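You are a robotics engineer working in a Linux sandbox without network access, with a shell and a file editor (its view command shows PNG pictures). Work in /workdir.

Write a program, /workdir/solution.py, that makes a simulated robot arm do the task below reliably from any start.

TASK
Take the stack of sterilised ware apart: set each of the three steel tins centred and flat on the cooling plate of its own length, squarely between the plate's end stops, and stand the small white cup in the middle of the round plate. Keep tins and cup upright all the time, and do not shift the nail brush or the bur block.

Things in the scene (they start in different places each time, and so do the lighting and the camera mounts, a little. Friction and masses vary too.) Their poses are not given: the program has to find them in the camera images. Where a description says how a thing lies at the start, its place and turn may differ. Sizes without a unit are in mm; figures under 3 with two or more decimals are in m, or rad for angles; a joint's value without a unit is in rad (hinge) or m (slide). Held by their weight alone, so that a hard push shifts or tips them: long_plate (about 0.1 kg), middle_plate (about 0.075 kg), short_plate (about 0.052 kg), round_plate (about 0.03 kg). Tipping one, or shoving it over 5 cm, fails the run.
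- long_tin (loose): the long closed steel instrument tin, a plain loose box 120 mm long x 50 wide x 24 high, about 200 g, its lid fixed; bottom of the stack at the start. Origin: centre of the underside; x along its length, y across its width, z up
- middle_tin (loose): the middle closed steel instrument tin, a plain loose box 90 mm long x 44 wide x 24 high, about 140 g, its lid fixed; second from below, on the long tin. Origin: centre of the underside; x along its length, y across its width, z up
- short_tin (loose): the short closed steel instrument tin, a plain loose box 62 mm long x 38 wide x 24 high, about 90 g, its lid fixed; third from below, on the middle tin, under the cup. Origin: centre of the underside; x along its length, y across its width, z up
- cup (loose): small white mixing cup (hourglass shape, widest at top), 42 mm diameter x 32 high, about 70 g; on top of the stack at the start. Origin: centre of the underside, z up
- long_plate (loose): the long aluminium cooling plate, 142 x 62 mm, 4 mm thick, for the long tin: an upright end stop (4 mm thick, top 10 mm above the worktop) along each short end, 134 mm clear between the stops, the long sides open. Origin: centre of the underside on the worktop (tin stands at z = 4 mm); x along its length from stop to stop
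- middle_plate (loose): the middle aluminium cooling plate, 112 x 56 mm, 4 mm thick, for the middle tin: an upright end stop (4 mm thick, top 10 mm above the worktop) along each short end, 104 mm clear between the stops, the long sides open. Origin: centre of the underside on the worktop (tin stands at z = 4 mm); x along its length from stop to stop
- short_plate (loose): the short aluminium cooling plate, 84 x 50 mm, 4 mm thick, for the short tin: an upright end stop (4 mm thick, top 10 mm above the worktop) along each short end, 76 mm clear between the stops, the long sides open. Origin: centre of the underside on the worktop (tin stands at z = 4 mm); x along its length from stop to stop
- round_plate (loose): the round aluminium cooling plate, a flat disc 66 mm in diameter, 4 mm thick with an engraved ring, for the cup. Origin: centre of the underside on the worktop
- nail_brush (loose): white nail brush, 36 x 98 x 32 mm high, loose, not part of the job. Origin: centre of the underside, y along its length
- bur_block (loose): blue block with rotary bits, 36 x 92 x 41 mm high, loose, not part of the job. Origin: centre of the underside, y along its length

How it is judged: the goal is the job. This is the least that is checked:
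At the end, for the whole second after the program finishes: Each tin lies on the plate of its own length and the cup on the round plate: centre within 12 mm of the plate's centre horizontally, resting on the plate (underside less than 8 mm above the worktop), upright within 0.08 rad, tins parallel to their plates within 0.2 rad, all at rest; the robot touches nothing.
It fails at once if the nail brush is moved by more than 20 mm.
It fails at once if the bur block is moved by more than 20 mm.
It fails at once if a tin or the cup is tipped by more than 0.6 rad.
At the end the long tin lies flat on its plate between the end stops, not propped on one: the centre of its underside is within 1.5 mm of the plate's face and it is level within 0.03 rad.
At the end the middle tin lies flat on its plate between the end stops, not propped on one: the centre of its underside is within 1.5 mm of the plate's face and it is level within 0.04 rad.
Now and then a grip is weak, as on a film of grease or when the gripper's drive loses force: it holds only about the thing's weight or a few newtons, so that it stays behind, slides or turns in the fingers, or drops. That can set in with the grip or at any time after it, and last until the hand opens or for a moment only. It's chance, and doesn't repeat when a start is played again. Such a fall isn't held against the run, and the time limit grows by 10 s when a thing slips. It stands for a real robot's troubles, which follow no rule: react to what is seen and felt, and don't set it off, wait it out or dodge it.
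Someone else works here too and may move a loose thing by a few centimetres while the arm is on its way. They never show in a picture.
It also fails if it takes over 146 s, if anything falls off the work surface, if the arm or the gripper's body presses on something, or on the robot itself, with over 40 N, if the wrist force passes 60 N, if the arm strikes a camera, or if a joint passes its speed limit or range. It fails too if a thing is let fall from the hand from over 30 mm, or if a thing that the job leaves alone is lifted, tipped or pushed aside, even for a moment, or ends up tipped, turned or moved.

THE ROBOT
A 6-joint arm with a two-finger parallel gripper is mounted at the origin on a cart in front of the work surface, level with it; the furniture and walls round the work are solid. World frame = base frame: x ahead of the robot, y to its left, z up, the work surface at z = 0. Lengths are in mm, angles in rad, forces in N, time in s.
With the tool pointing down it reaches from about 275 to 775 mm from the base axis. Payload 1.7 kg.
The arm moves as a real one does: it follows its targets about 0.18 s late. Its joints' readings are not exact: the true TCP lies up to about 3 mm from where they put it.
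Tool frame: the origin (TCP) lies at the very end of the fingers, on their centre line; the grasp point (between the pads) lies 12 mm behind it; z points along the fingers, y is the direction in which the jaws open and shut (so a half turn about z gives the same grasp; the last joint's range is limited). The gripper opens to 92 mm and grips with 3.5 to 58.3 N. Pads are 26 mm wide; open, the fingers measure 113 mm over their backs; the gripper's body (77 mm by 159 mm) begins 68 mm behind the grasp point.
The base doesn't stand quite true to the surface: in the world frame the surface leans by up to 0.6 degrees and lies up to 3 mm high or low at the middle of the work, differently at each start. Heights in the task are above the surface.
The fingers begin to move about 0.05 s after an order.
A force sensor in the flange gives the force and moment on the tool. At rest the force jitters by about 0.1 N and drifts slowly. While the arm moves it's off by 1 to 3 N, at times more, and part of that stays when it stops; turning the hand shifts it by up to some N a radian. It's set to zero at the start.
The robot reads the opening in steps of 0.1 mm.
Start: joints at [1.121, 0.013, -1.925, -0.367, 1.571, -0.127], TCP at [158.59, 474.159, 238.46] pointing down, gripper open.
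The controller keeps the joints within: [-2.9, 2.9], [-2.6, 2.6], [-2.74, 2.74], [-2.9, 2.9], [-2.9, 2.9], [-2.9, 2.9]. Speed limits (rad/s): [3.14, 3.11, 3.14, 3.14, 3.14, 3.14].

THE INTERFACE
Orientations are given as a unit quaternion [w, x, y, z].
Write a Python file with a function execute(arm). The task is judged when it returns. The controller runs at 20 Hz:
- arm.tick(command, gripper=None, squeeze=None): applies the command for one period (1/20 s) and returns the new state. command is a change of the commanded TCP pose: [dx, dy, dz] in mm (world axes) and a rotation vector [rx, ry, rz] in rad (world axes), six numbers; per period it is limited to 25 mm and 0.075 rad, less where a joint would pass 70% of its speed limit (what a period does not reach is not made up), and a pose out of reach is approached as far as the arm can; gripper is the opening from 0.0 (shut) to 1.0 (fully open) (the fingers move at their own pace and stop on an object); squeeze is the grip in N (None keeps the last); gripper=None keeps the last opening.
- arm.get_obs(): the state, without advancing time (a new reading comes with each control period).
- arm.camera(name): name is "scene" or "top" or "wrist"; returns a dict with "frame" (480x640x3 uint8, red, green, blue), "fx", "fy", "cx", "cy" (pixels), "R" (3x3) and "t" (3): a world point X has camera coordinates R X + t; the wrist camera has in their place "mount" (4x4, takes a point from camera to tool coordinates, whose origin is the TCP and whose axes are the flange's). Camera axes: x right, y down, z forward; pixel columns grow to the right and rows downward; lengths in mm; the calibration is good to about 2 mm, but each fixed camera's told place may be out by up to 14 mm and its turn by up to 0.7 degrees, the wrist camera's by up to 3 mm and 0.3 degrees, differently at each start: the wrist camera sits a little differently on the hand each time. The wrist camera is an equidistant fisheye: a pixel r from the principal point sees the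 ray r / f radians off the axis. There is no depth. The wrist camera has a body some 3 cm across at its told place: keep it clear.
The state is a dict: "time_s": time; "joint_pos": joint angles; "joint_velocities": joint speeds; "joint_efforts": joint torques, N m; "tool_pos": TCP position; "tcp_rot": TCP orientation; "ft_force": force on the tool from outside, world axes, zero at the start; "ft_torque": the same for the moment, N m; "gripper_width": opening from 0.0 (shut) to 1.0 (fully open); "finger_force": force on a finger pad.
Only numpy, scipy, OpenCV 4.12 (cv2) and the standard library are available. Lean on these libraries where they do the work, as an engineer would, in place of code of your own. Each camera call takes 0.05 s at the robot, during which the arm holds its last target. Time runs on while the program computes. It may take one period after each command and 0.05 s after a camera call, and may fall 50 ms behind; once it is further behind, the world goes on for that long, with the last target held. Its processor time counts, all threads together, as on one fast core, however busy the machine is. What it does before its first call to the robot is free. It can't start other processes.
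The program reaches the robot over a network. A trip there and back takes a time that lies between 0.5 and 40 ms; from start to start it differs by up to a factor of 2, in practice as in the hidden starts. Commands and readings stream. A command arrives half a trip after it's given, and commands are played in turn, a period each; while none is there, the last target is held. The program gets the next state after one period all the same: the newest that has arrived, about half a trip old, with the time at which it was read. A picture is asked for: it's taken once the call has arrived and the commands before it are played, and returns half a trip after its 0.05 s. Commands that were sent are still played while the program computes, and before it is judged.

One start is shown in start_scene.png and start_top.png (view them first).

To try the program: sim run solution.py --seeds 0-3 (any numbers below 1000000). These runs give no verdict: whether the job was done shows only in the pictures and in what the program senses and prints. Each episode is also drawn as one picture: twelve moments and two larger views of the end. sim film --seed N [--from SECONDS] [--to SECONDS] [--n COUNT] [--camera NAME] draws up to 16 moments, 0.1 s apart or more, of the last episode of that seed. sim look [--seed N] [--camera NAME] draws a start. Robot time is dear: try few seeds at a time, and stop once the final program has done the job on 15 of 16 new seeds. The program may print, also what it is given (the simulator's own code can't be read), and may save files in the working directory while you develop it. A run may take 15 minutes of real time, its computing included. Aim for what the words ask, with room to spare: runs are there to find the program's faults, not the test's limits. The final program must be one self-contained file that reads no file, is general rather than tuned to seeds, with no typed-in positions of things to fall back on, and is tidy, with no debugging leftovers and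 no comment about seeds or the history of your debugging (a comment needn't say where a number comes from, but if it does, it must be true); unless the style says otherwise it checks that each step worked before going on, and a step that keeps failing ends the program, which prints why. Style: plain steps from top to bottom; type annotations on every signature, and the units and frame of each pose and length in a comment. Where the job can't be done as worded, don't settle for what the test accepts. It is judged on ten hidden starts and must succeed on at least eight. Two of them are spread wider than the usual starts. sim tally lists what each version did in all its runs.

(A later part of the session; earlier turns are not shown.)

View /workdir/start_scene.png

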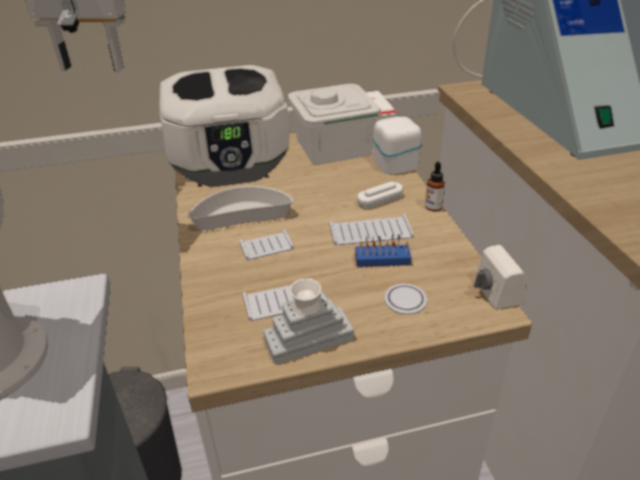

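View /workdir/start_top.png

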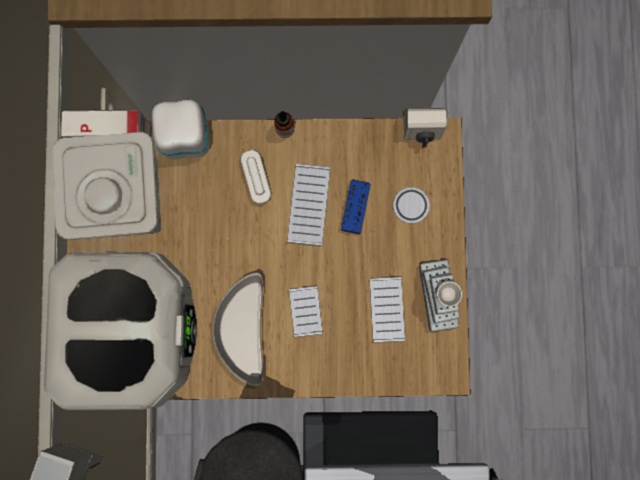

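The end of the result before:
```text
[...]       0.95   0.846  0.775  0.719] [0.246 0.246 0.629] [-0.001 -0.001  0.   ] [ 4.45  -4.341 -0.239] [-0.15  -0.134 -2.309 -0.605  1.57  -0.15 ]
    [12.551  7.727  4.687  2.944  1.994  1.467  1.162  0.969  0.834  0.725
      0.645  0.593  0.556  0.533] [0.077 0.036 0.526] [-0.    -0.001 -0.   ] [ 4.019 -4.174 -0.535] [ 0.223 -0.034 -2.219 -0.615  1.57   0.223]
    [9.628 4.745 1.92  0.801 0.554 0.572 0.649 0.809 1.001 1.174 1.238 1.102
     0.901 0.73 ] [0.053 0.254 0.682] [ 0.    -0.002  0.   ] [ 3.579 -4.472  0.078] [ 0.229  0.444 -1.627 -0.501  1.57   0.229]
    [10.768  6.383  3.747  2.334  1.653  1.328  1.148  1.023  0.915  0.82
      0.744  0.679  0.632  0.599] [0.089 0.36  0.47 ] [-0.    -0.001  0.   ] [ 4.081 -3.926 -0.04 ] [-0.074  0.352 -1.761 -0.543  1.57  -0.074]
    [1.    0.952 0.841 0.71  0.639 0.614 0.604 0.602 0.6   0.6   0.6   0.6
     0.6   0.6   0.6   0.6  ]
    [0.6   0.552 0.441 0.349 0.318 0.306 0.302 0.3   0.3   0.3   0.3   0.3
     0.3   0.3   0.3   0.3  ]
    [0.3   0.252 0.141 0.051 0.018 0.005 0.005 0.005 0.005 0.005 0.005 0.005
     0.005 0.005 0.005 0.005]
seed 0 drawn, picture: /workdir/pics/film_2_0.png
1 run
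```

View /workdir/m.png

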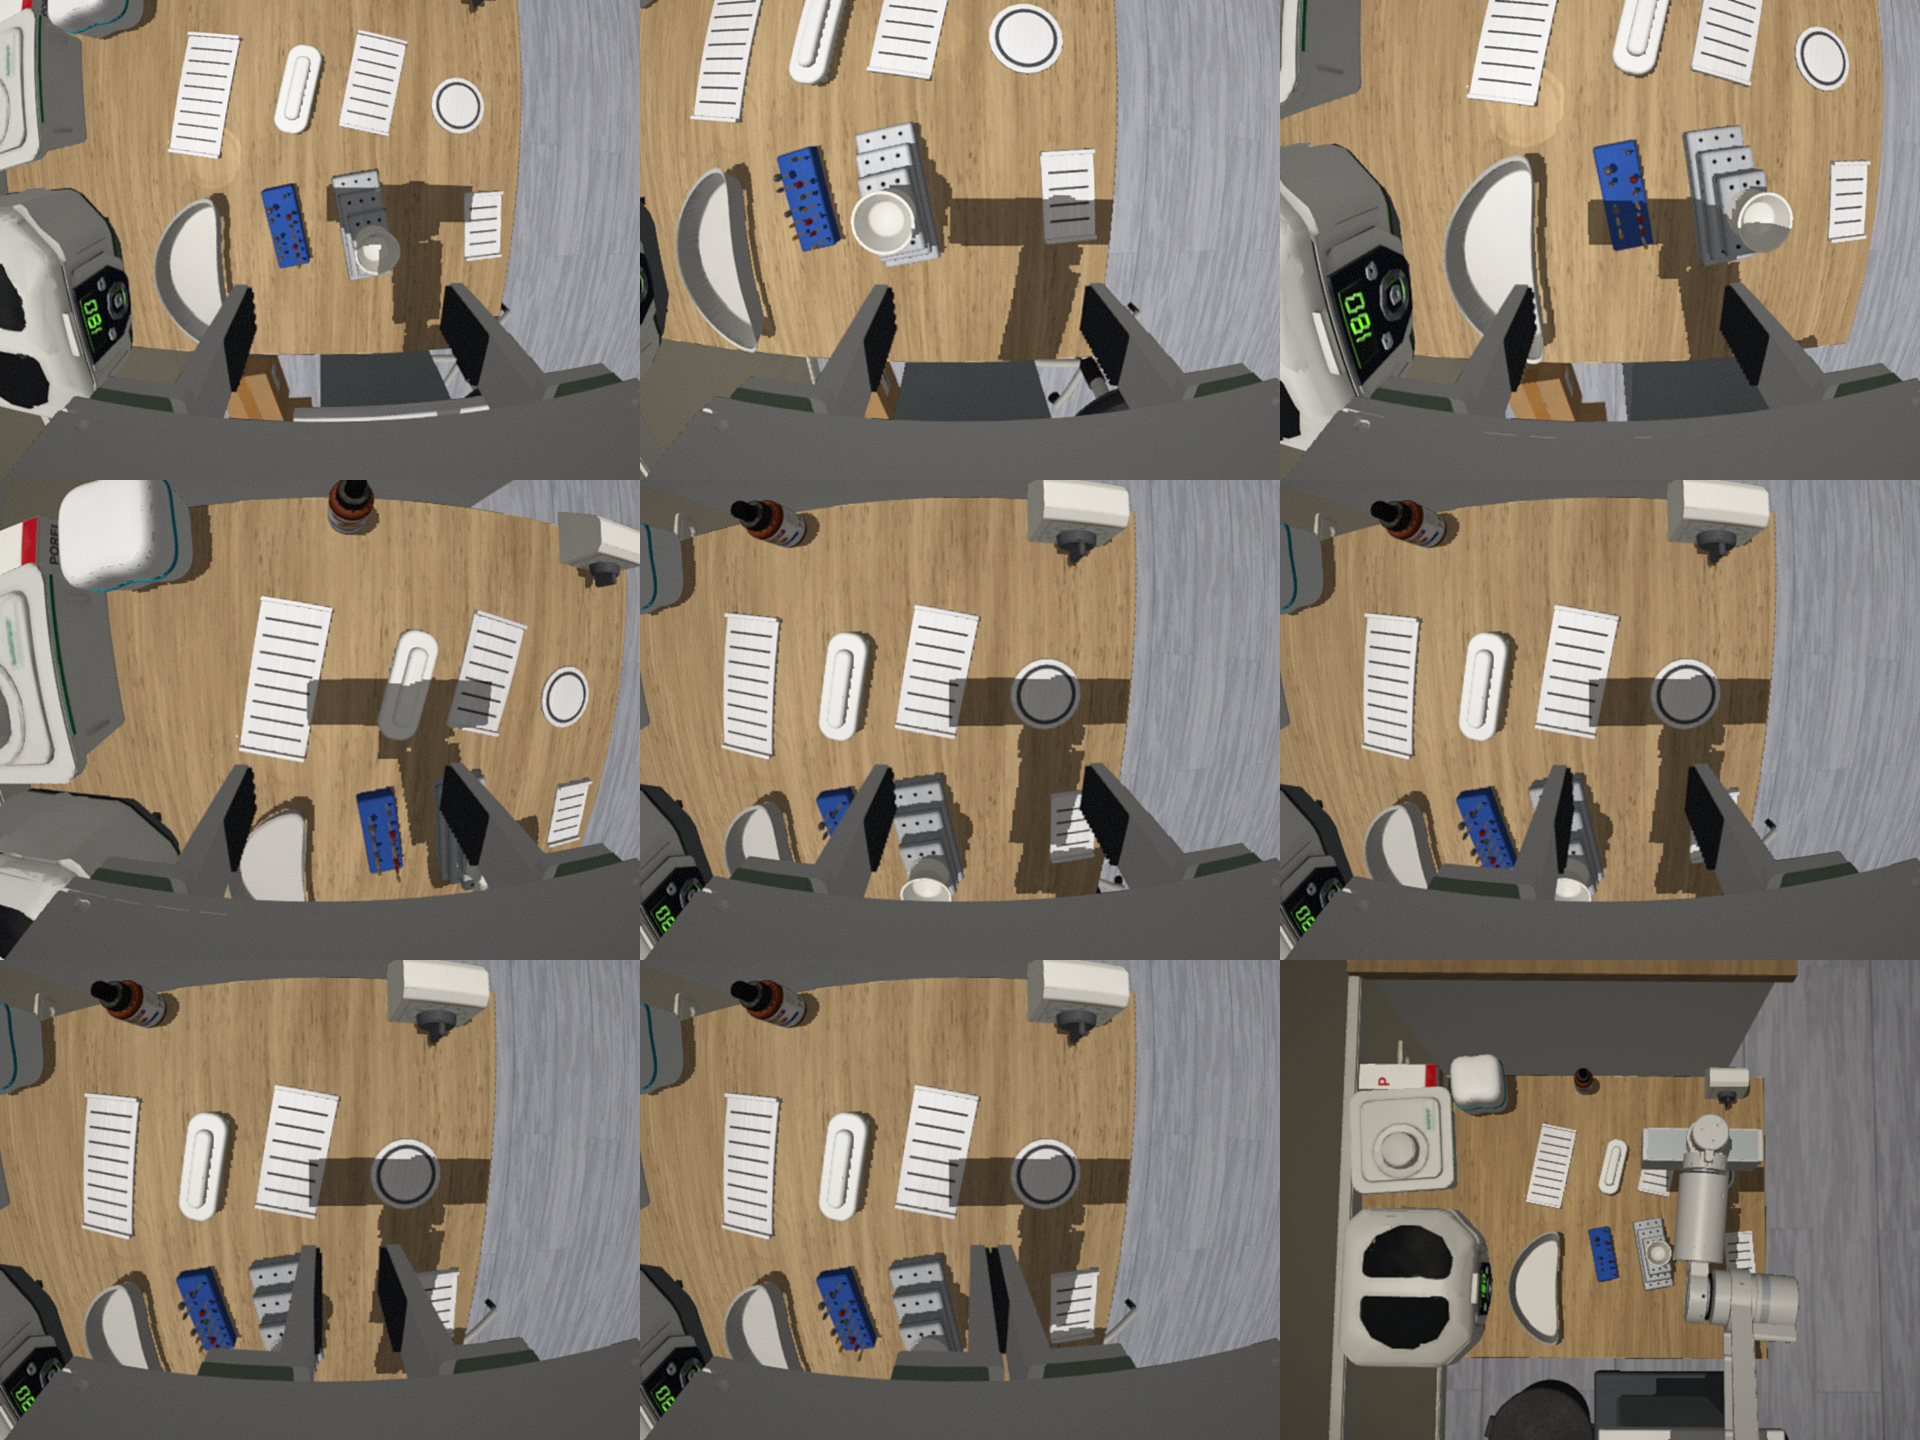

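```bash
cd /workdir; python3 -c "
import cv2,numpy as np,pickle
D=pickle.load(open('d/p1_0.pkl','rb'))
def z(i,x,y,w=160,s=4): return cv2.resize(D[i]['frame'][y:y+w,x:x+w,::-1],None,fx=s,fy=s,interpolation=cv2.INTER_CUBIC)
cv2.imwrite('m.png',np.vstack([np.hstack([z(4,180,115),z(5,380,115),z(7,220,110)]),np.hstack([z(10,270,260),z(0,310,240,106,640/106),z(1,240,200,106,640/106)])]))"
```

View /workdir/m.png

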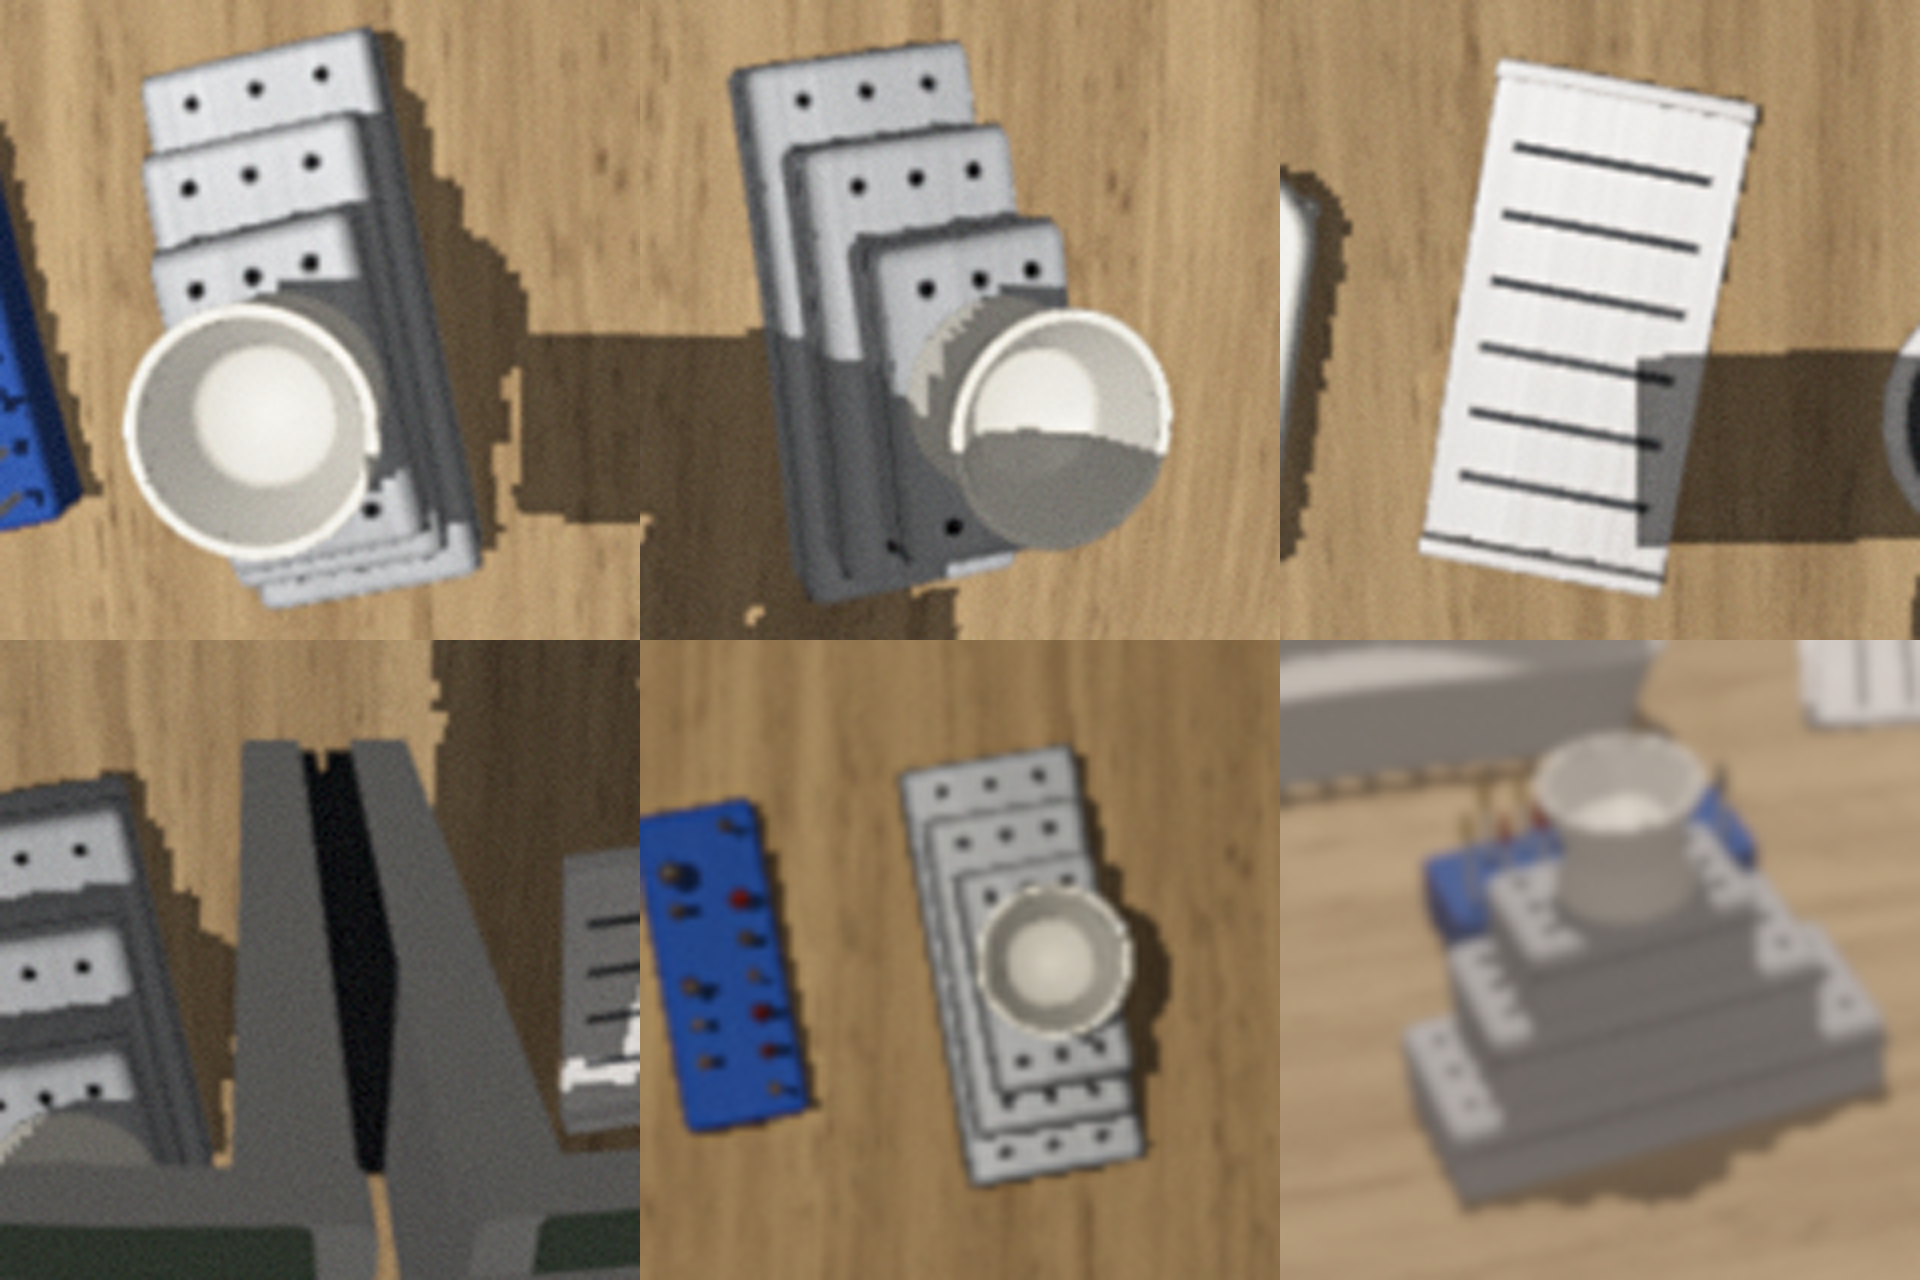

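```bash
cd /workdir; cat > u.py <<'E'
import numpy as np,pickle,cv2
from scipy.spatial.transform import Rotation as Ro
np.set_printoptions(precision=2,suppress=True,linewidth=160)
def proj(c,X):
    if 'mount' in c:
        o=c['obs'];q=o['tcp_rot'];T=np.eye(4);T[:3,:3]=Ro.from_quat([*q[1:],q[0]]).as_matrix();T[:3,3]=o['tool_pos']
        T=np.linalg.inv(T@c['mount']);Y=X@T[:3,:3].T+T[:3,3]
        r=np.hypot(Y[...,0],Y[...,1]);k=np.arctan2(r,Y[...,2])/r
    else:
        Y=X@c['R'].T+c['t'];k=1/Y[...,2]
    return np.stack([c['cx']+c['fx']*k*Y[...,0],c['cy']+c['fy']*k*Y[...,1]],-1)
def ortho(c,x,y,z,half,s,yaw=0):
    g=np.arange(-half,half,s);U,V=np.meshgrid(g,-g)
    X=np.stack([x+U*np.cos(yaw)-V*np.sin(yaw),y+U*np.sin(yaw)+V*np.cos(yaw),z+0*U],-1)
    return cv2.remap(c['frame'][...,::-1].copy(),proj(c,X).astype('f4'),None,cv2.INTER_CUBIC)
E
python3 -c "
from u import *
D=pickle.load(open('d/p1_0.pkl','rb'))
I=[ortho(D[i],520,100,4,300,1) for i in (0,3,4,5,6,7)]
cv2.imwrite('m.png',np.vstack([np.hstack(I[:3]),np.hstack(I[3:])]))"
```

View /workdir/m.png

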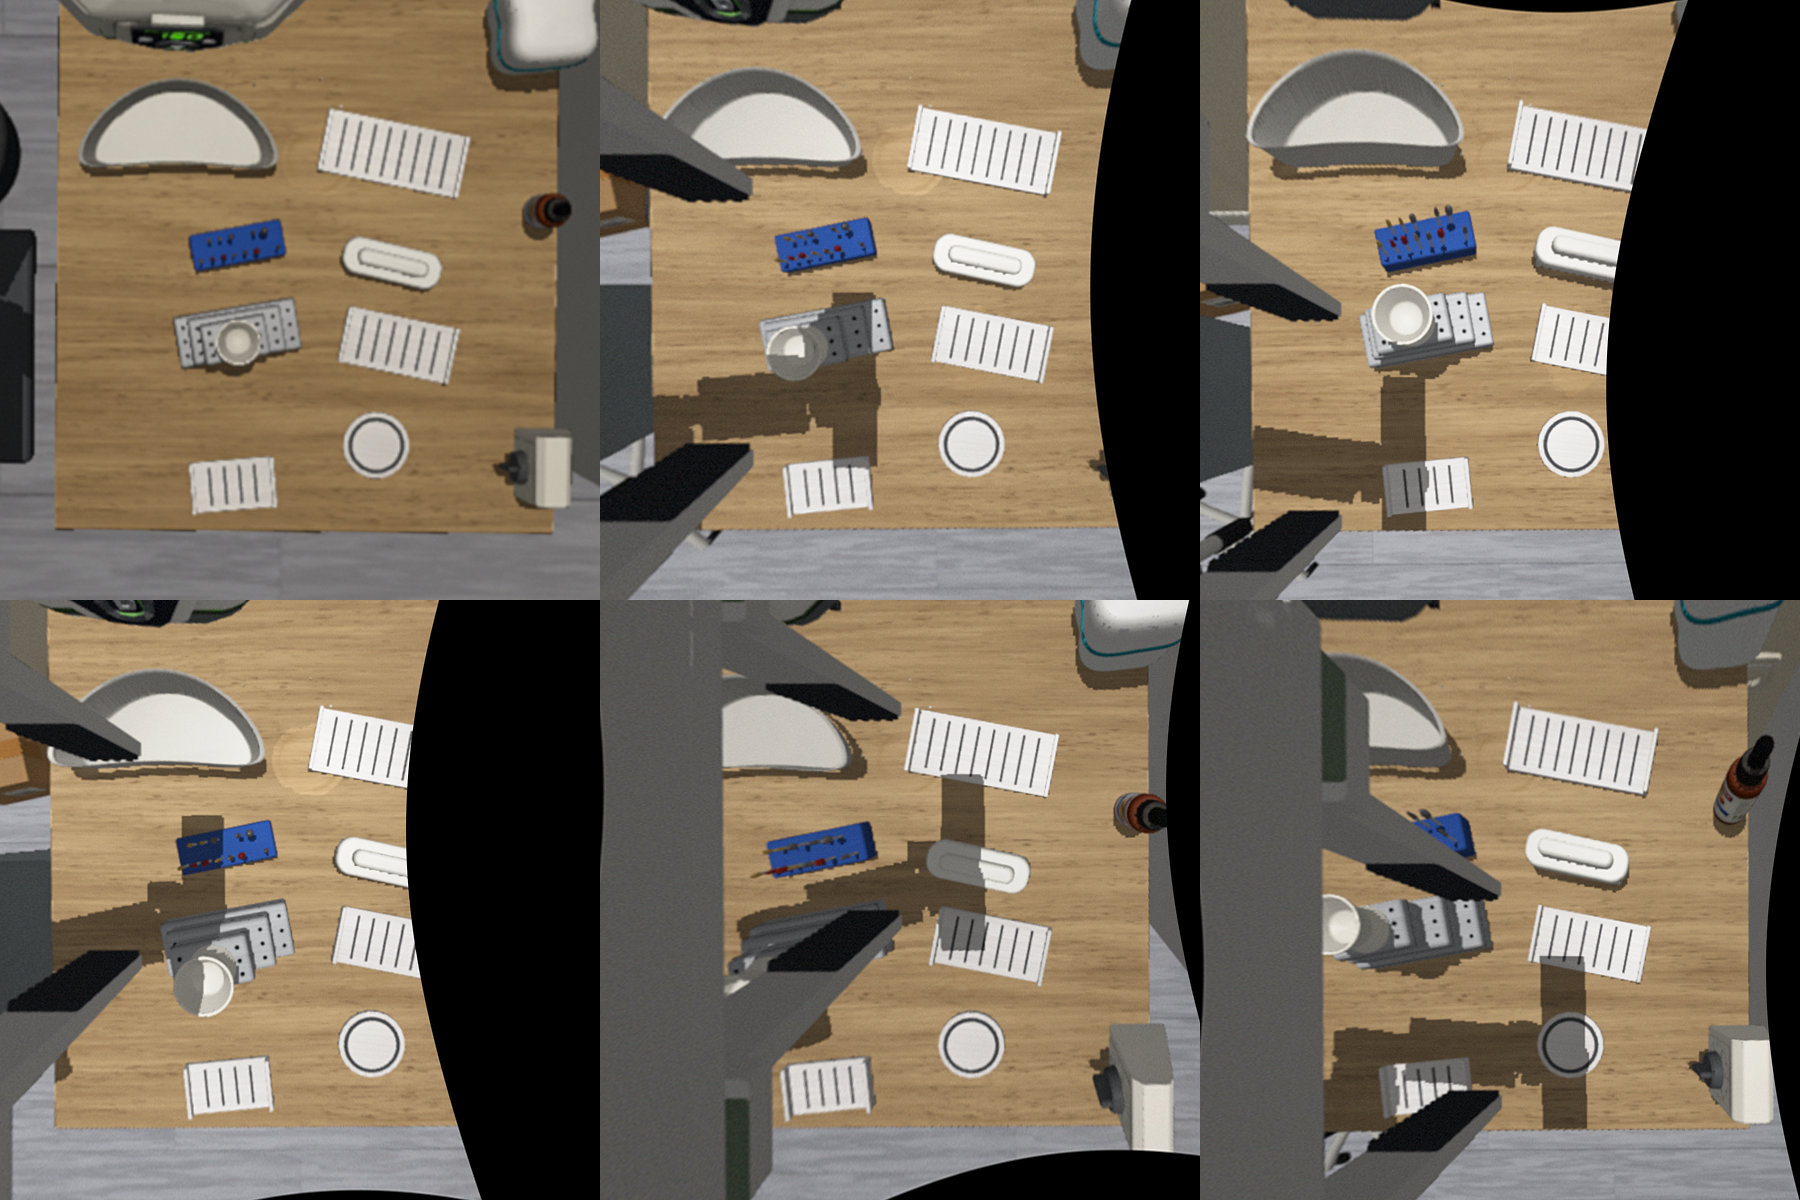

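```bash
cd /workdir; cat > a.py <<'E'
from u import *
D=pickle.load(open('d/p1_0.pkl','rb'))
def grid(I,half,s):
    for k in range(-70,71,10):
        p=int((k+half)/s);cv2.line(I,(p,0),(p,12),(0,0,255));cv2.line(I,(0,p),(12,p),(0,0,255))
    c=int(half/s);cv2.drawMarker(I,(c,c),(0,0,255));return I
L=[(6,603,250,4,-.19),(7,612,56,4,-.2),(4,447,-86,4,.06),(7,591,-45,4,0),(4,452,68,72,.15),(4,452,68,104,.15)]
I=[grid(ortho(D[i],x,y,z,80,.25,a),80,.25) for i,x,y,z,a in L]
cv2.imwrite('m.png',np.vstack([np.hstack(I[:3]),np.hstack(I[3:])]))
E
python3 a.py
```

View /workdir/m.png

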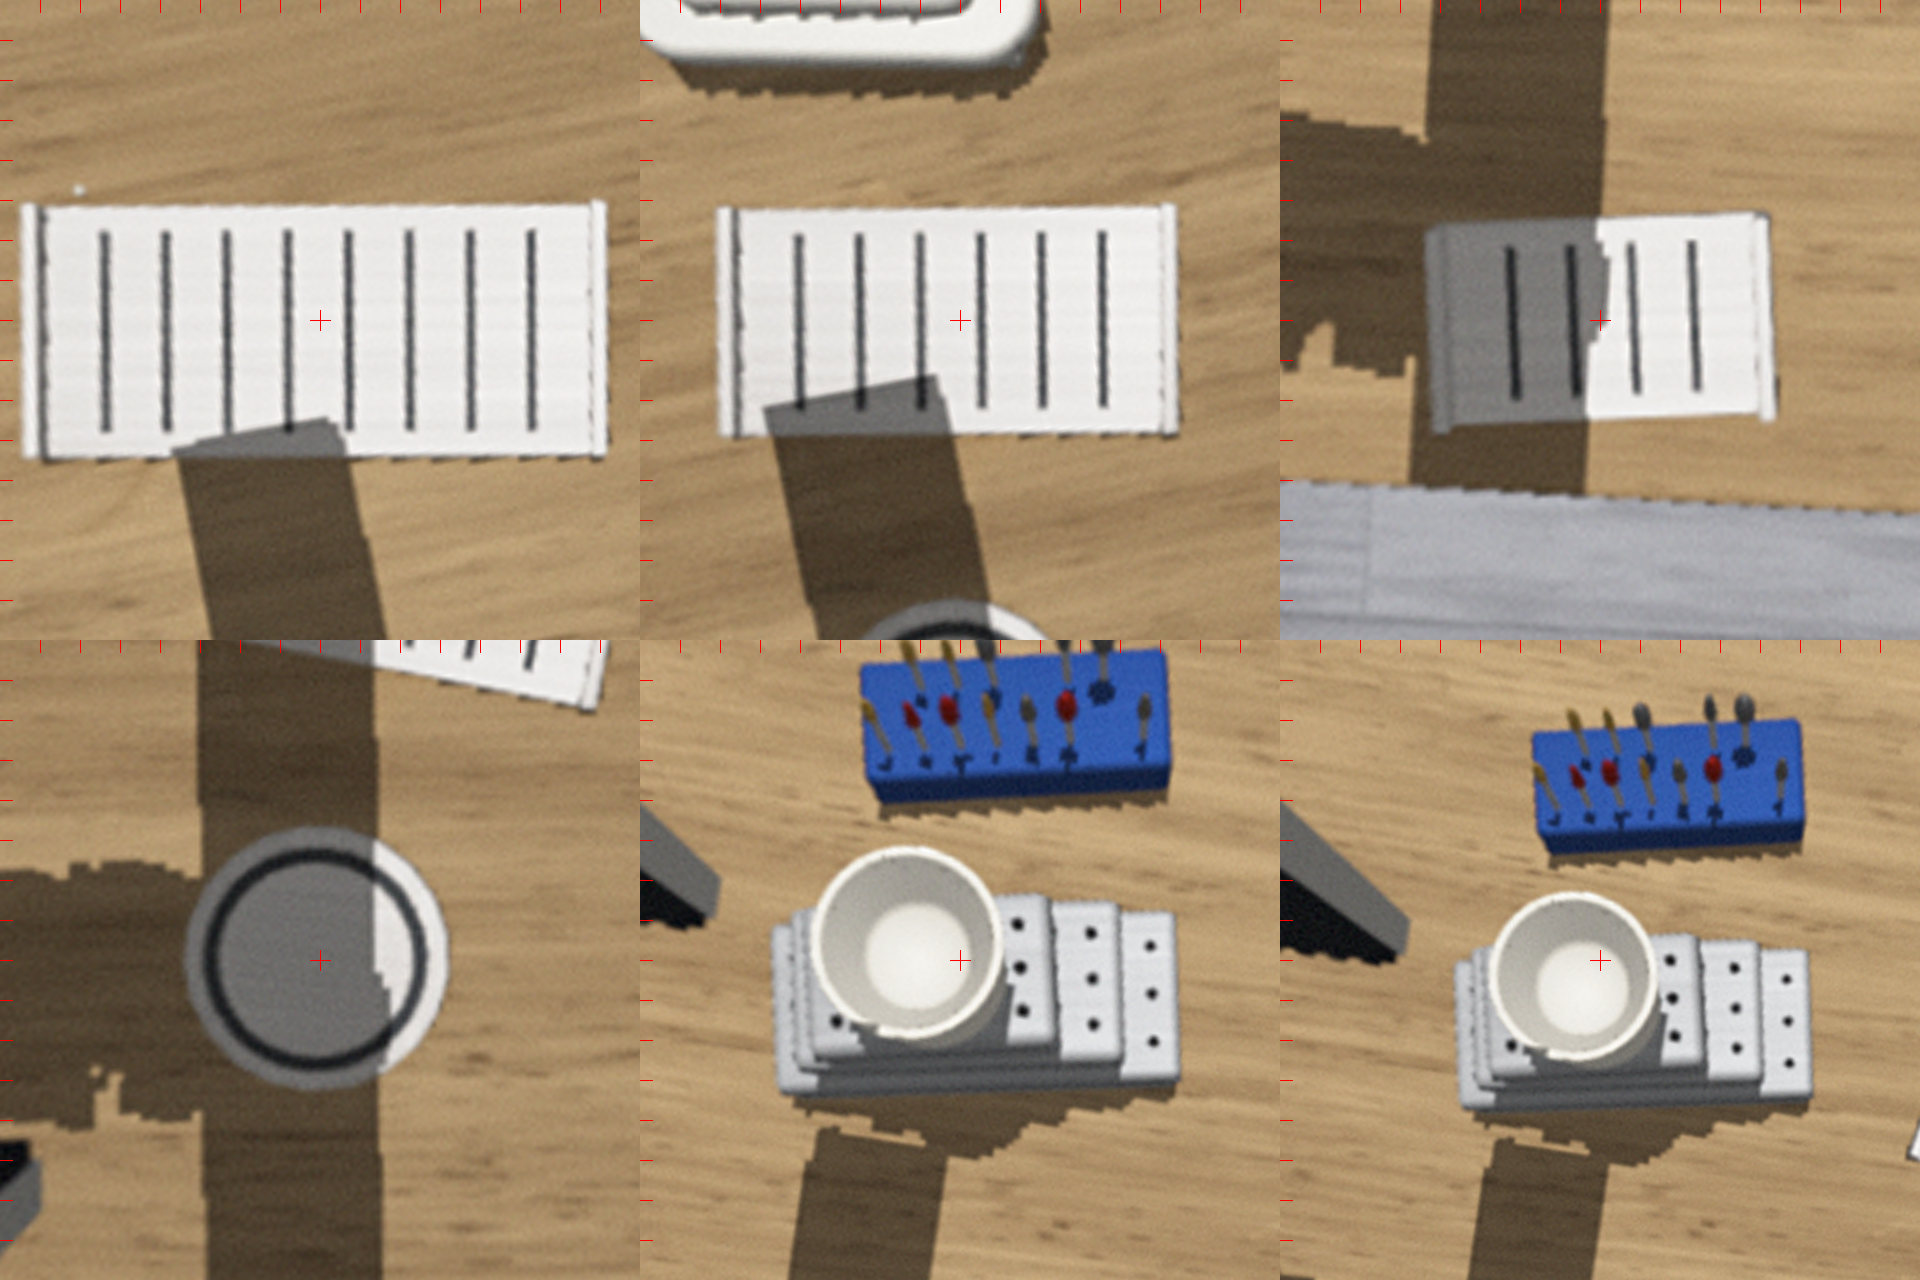

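```bash
cd /workdir; cat > p2.py <<'E'
import numpy as np, pickle, cv2, os
from scipy.spatial.transform import Rotation as Ro
np.set_printoptions(precision=2,suppress=True,linewidth=150)
def rot(o): 
    q=o['tcp_rot'];return Ro.from_quat([*q[1:],q[0]])
def execute(arm):
    o=arm.get_obs(); P=o['tool_pos'].copy(); Q=rot(o); D=[];LOG=[]
    def tick(c,**k):
        o=arm.tick(c,**k);LOG.append(o);return o
    def go(p,yaw,v=300,w=8):
        nonlocal P,Q
        q=Ro.from_euler('z',yaw)*Ro.from_euler('x',np.pi)
        d=np.array(p)-P; r=(q*Q.inv()).as_rotvec()
        n=int(max(np.linalg.norm(d)/v*1.6,np.linalg.norm(r)/1.0*1.6,.5)*20)+1
        s=np.diff((1-np.cos(np.linspace(0,np.pi,n+1)))/2)
        for k in s: tick(np.r_[d*k,r*k])
        P=np.array(p,float);Q=q
        for k in range(w): o=tick(np.zeros(6))
    def snap(n='wrist'):
        c=arm.camera(n);c['obs']=arm.get_obs();c['name']=n;D.append(c)
    def grip(w,f=None):
        for k in range(14):o=tick(np.zeros(6),gripper=w/92,squeeze=f)
        print('grip',o['gripper_width']*92,o['finger_force'],o['ft_force'])
    go([330,260,300],.5,w=0)
    for (x,y,z,a),W,(X,Y,A) in [((446,63,72,0),42,(590.5,-44.5,0)),((444.6,63.4,48,.21),38,(447.5,-85.5,.09)),((450,66,24,.19),44,(609.5,55.5,-.19)),((452,66,0,.18),50,(601,248,-.185))]:
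        go([x-70,y,z+90],a);snap()
        go([x,y,z+55],a);grip(W+22);snap()
        go([x,y,z+8],a,100);snap();grip(0,25);snap()
        go([x,y,max(z+30,65)],a,100);print('lift',LOG[-1]['ft_force'],LOG[-1]['ft_torque']);snap()
        go([X-70,Y,max(z+30,65)],A);snap()
        go([X,Y,35],A);snap()
        f0=LOG[-1]['ft_force'][2];L=[]
        for k in range(50):
            o=tick([0,0,-.75,0,0,0]);P[2]-=.75;L.append((P[2],o['tool_pos'][2],o['ft_force'][2]-f0))
            if L[-1][2]>4:break
        for k in range(5):
            o=tick(np.zeros(6));L.append((P[2],o['tool_pos'][2],o['ft_force'][2]-f0))
        print(np.array(L).T)
        P[2]+=1.5;tick([0,0,1.5,0,0,0]);grip(W+16);snap()
        go([X,Y,110],A);go([X-75,Y,110],A);snap()
    go([330,260,300],.5);snap('top');snap('scene')
    pickle.dump((D,LOG),open(f'/workdir/d/p2.pkl','wb'))
E
sim run p2.py --seeds 0; python3 -c "
import cv2,numpy as np,pickle
D,L=pickle.load(open('d/p2.pkl','rb'))
I=[d['frame'][60:420,160:520,::-1] for d in D]
for n in (0,1):cv2.imwrite(f'm{n}.png',np.vstack([np.hstack(I[18*n+6*r:18*n+6*r+6]) for r in range(3)]))"
```

View /workdir/m0.png

View /workdir/m1.png

```text
seed 0: ran (58.43 s, 0.09 s of it while the program computed)
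  peaks (forces smoothed over 0.04 s; joint_speed as a share of its limit): {'wrist_N': 16.51, 'joint_speed': 0.32}
  printed:
    grip 64.04977159016751 0.0 [ 3.94 -4.27 -0.25]
    grip 39.21157276484664 24.853825428644996 [ 3.68 -3.72  1.77]
    lift [ 4.31 -4.25 -1.12] [-0.16 -0.15 -0.05]
    [[34.25 33.5  32.75 32.   31.25 30.5  29.75 29.   28.25 27.5  26.75 26.   25.25 24.5  23.75 23.   22.25 21.5  20.75 20.   19.25 18.5  17.75 17.
      16.25 15.5  14.75 14.   13.25 12.5  11.75 11.   10.25  9.5   9.5   9.5   9.5   9.5   9.5 ]
     [36.63 36.37 35.97 35.39 34.65 33.82 32.95 32.12 31.33 30.58 29.85 29.12 28.38 27.64 26.9  26.15 25.41 24.66 23.91 23.16 22.41 21.66 20.92 20.17
      19.41 18.66 17.92 17.16 16.41 15.67 14.91 14.17 13.42 12.98 12.92 12.79 12.73 12.7  12.69]
     [ 0.19  0.36  0.71  0.4   0.22  0.41  0.61  0.99  1.31  0.94  0.64  0.75  0.43  0.24  0.16 -0.01 -0.07 -0.07 -0.82  0.28 -0.03  0.2  -0.23 -0.47
      -0.04  0.21  0.38  0.66  0.49  0.39  0.13  0.23  0.52  4.96  5.7   8.93 10.2  10.5  10.8 ]]
    grip 57.997824668261906 0.0 [ 4.45 -4.41  0.3 ]
    grip 60.01514030889711 0.0 [ 2.96 -3.65 -0.52]
    grip 37.950750489449646 24.97757077217102 [ 4.   -2.8   0.88]
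    lift [ 3.39 -2.89 -1.29] [-0.13 -0.12 -0.03]
    [[34.25 33.5  32.75 32.   31.25 30.5  29.75 29.   28.25 27.5  26.75 26.   25.25 24.5  23.75 23.   22.25 21.5  20.75 20.   19.25 18.5  17.75 17.
      16.25 15.5  14.75 14.   13.25 12.5  11.75 11.   10.25  9.5   8.75  8.75  8.75  8.75  8.75  8.75]
     [36.36 36.12 35.82 35.35 34.66 33.83 32.96 32.12 31.33 30.57 29.84 29.1  28.38 27.64 26.9  26.15 25.4  24.66 23.9  23.16 22.41 21.67 20.91 20.16
      19.41 18.67 17.92 17.16 16.42 15.66 14.92 14.17 13.42 12.66 11.93 11.94 11.94 11.94 11.93 11.93]
     [-0.07 -0.17  0.47 -0.04 -0.07 -0.11 -0.34 -0.45 -0.44 -0.85 -0.44  0.2   0.09  0.3  -0.11  0.35  0.17  0.21 -0.03  0.06  0.55  0.48 -0.1  -0.06
       0.25 -0.17 -0.03 -0.22 -0.16 -0.23 -0.28 -0.32 -0.04 -0.05  5.36  7.59 13.09 15.63 16.68 17.02]]
    grip 53.96319338699152 0.0 [ 4.   -3.79 -0.42]
    grip 65.941005003263 0.0 [ 3.47 -3.26  0.57]
    grip 43.87661518381553 24.997803568840027 [ 1.99 -3.29  3.18]
    lift [ 4.24 -3.26 -1.81] [-0.12 -0.15 -0.05]
    [[34.25 33.5  32.75 32.   31.25 30.5  29.75 29.   28.25 27.5  26.75 26.   25.25 24.5  23.75 23.   22.25 21.5  20.75 20.   19.25 18.5  17.75 17.
      16.25 15.5  14.75 14.   13.25 12.5  11.75 11.   10.25  9.5   8.75  8.75  8.75  8.75  8.75  8.75]
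     [36.29 36.1  35.66 34.92 33.93 32.97 32.27 31.58 30.92 30.29 29.65 28.98 28.27 27.55 26.81 26.08 25.34 24.61 23.88 23.13 22.39 21.64 20.89 20.15
      19.4  18.66 17.91 17.16 16.41 15.66 14.91 14.16 13.41 12.68 12.67 12.63 12.63 12.62 12.62 12.61]
     [ 0.5   0.47  0.    0.01  0.44  0.78  0.62 -0.    0.68 -0.23  0.42  0.39  0.66  0.84  0.2   0.64  0.77  0.68  0.39  0.38  0.16  0.17  0.58  0.92
       0.71  0.74  0.88  0.66  0.19  0.31  0.67  0.25  0.68  2.16  4.76 10.08 11.53 13.09 13.39 13.93]]
    grip 60.01514030889711 0.0 [ 3.7  -4.76  0.19]
    grip 71.9929519251686 0.0 [ 3.58 -3.27 -0.25]
    grip 49.92856210572113 24.987188279628754 [ 2.83 -3.27  1.36]
    lift [ 3.66 -3.31 -1.68] [-0.14 -0.14 -0.05]
    [[34.25 33.5  32.75 32.   31.25 30.5  29.75 29.   28.25 27.5  26.75 26.   25.25 24.5  23.75 23.   22.25 21.5  20.75 20.   19.25 18.5  17.75 17.
      16.25 15.5  14.75 14.   13.25 12.5  11.75 11.   10.25 10.25 10.25 10.25 10.25 10.25]
     [36.31 36.12 35.67 34.95 33.99 32.97 32.24 31.55 30.89 30.26 29.64 28.98 28.28 27.55 26.81 26.08 25.34 24.61 23.87 23.13 22.39 21.64 20.9  20.15
      19.4  18.66 17.91 17.16 16.41 15.66 14.91 14.16 13.64 13.62 13.59 13.58 13.56 13.57]
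     [-0.08 -0.23 -0.26 -0.61  0.05 -0.02  0.42  0.49 -0.04  0.13 -0.14 -0.1  -0.15  0.47 -0.12 -0.14  0.28  0.17  0.17 -0.06 -0.15 -0.17 -0.43  0.07
       0.28  0.3   0.39 -0.1   0.06  0.14 -0.17 -0.59  4.55  4.96  7.93  9.29  9.34  9.64]]
    grip 65.941005003263 0.0 [ 4.42 -5.63 -0.14]
seed 0 drawn, picture: /workdir/pics/film_3_0.png
1 run
```

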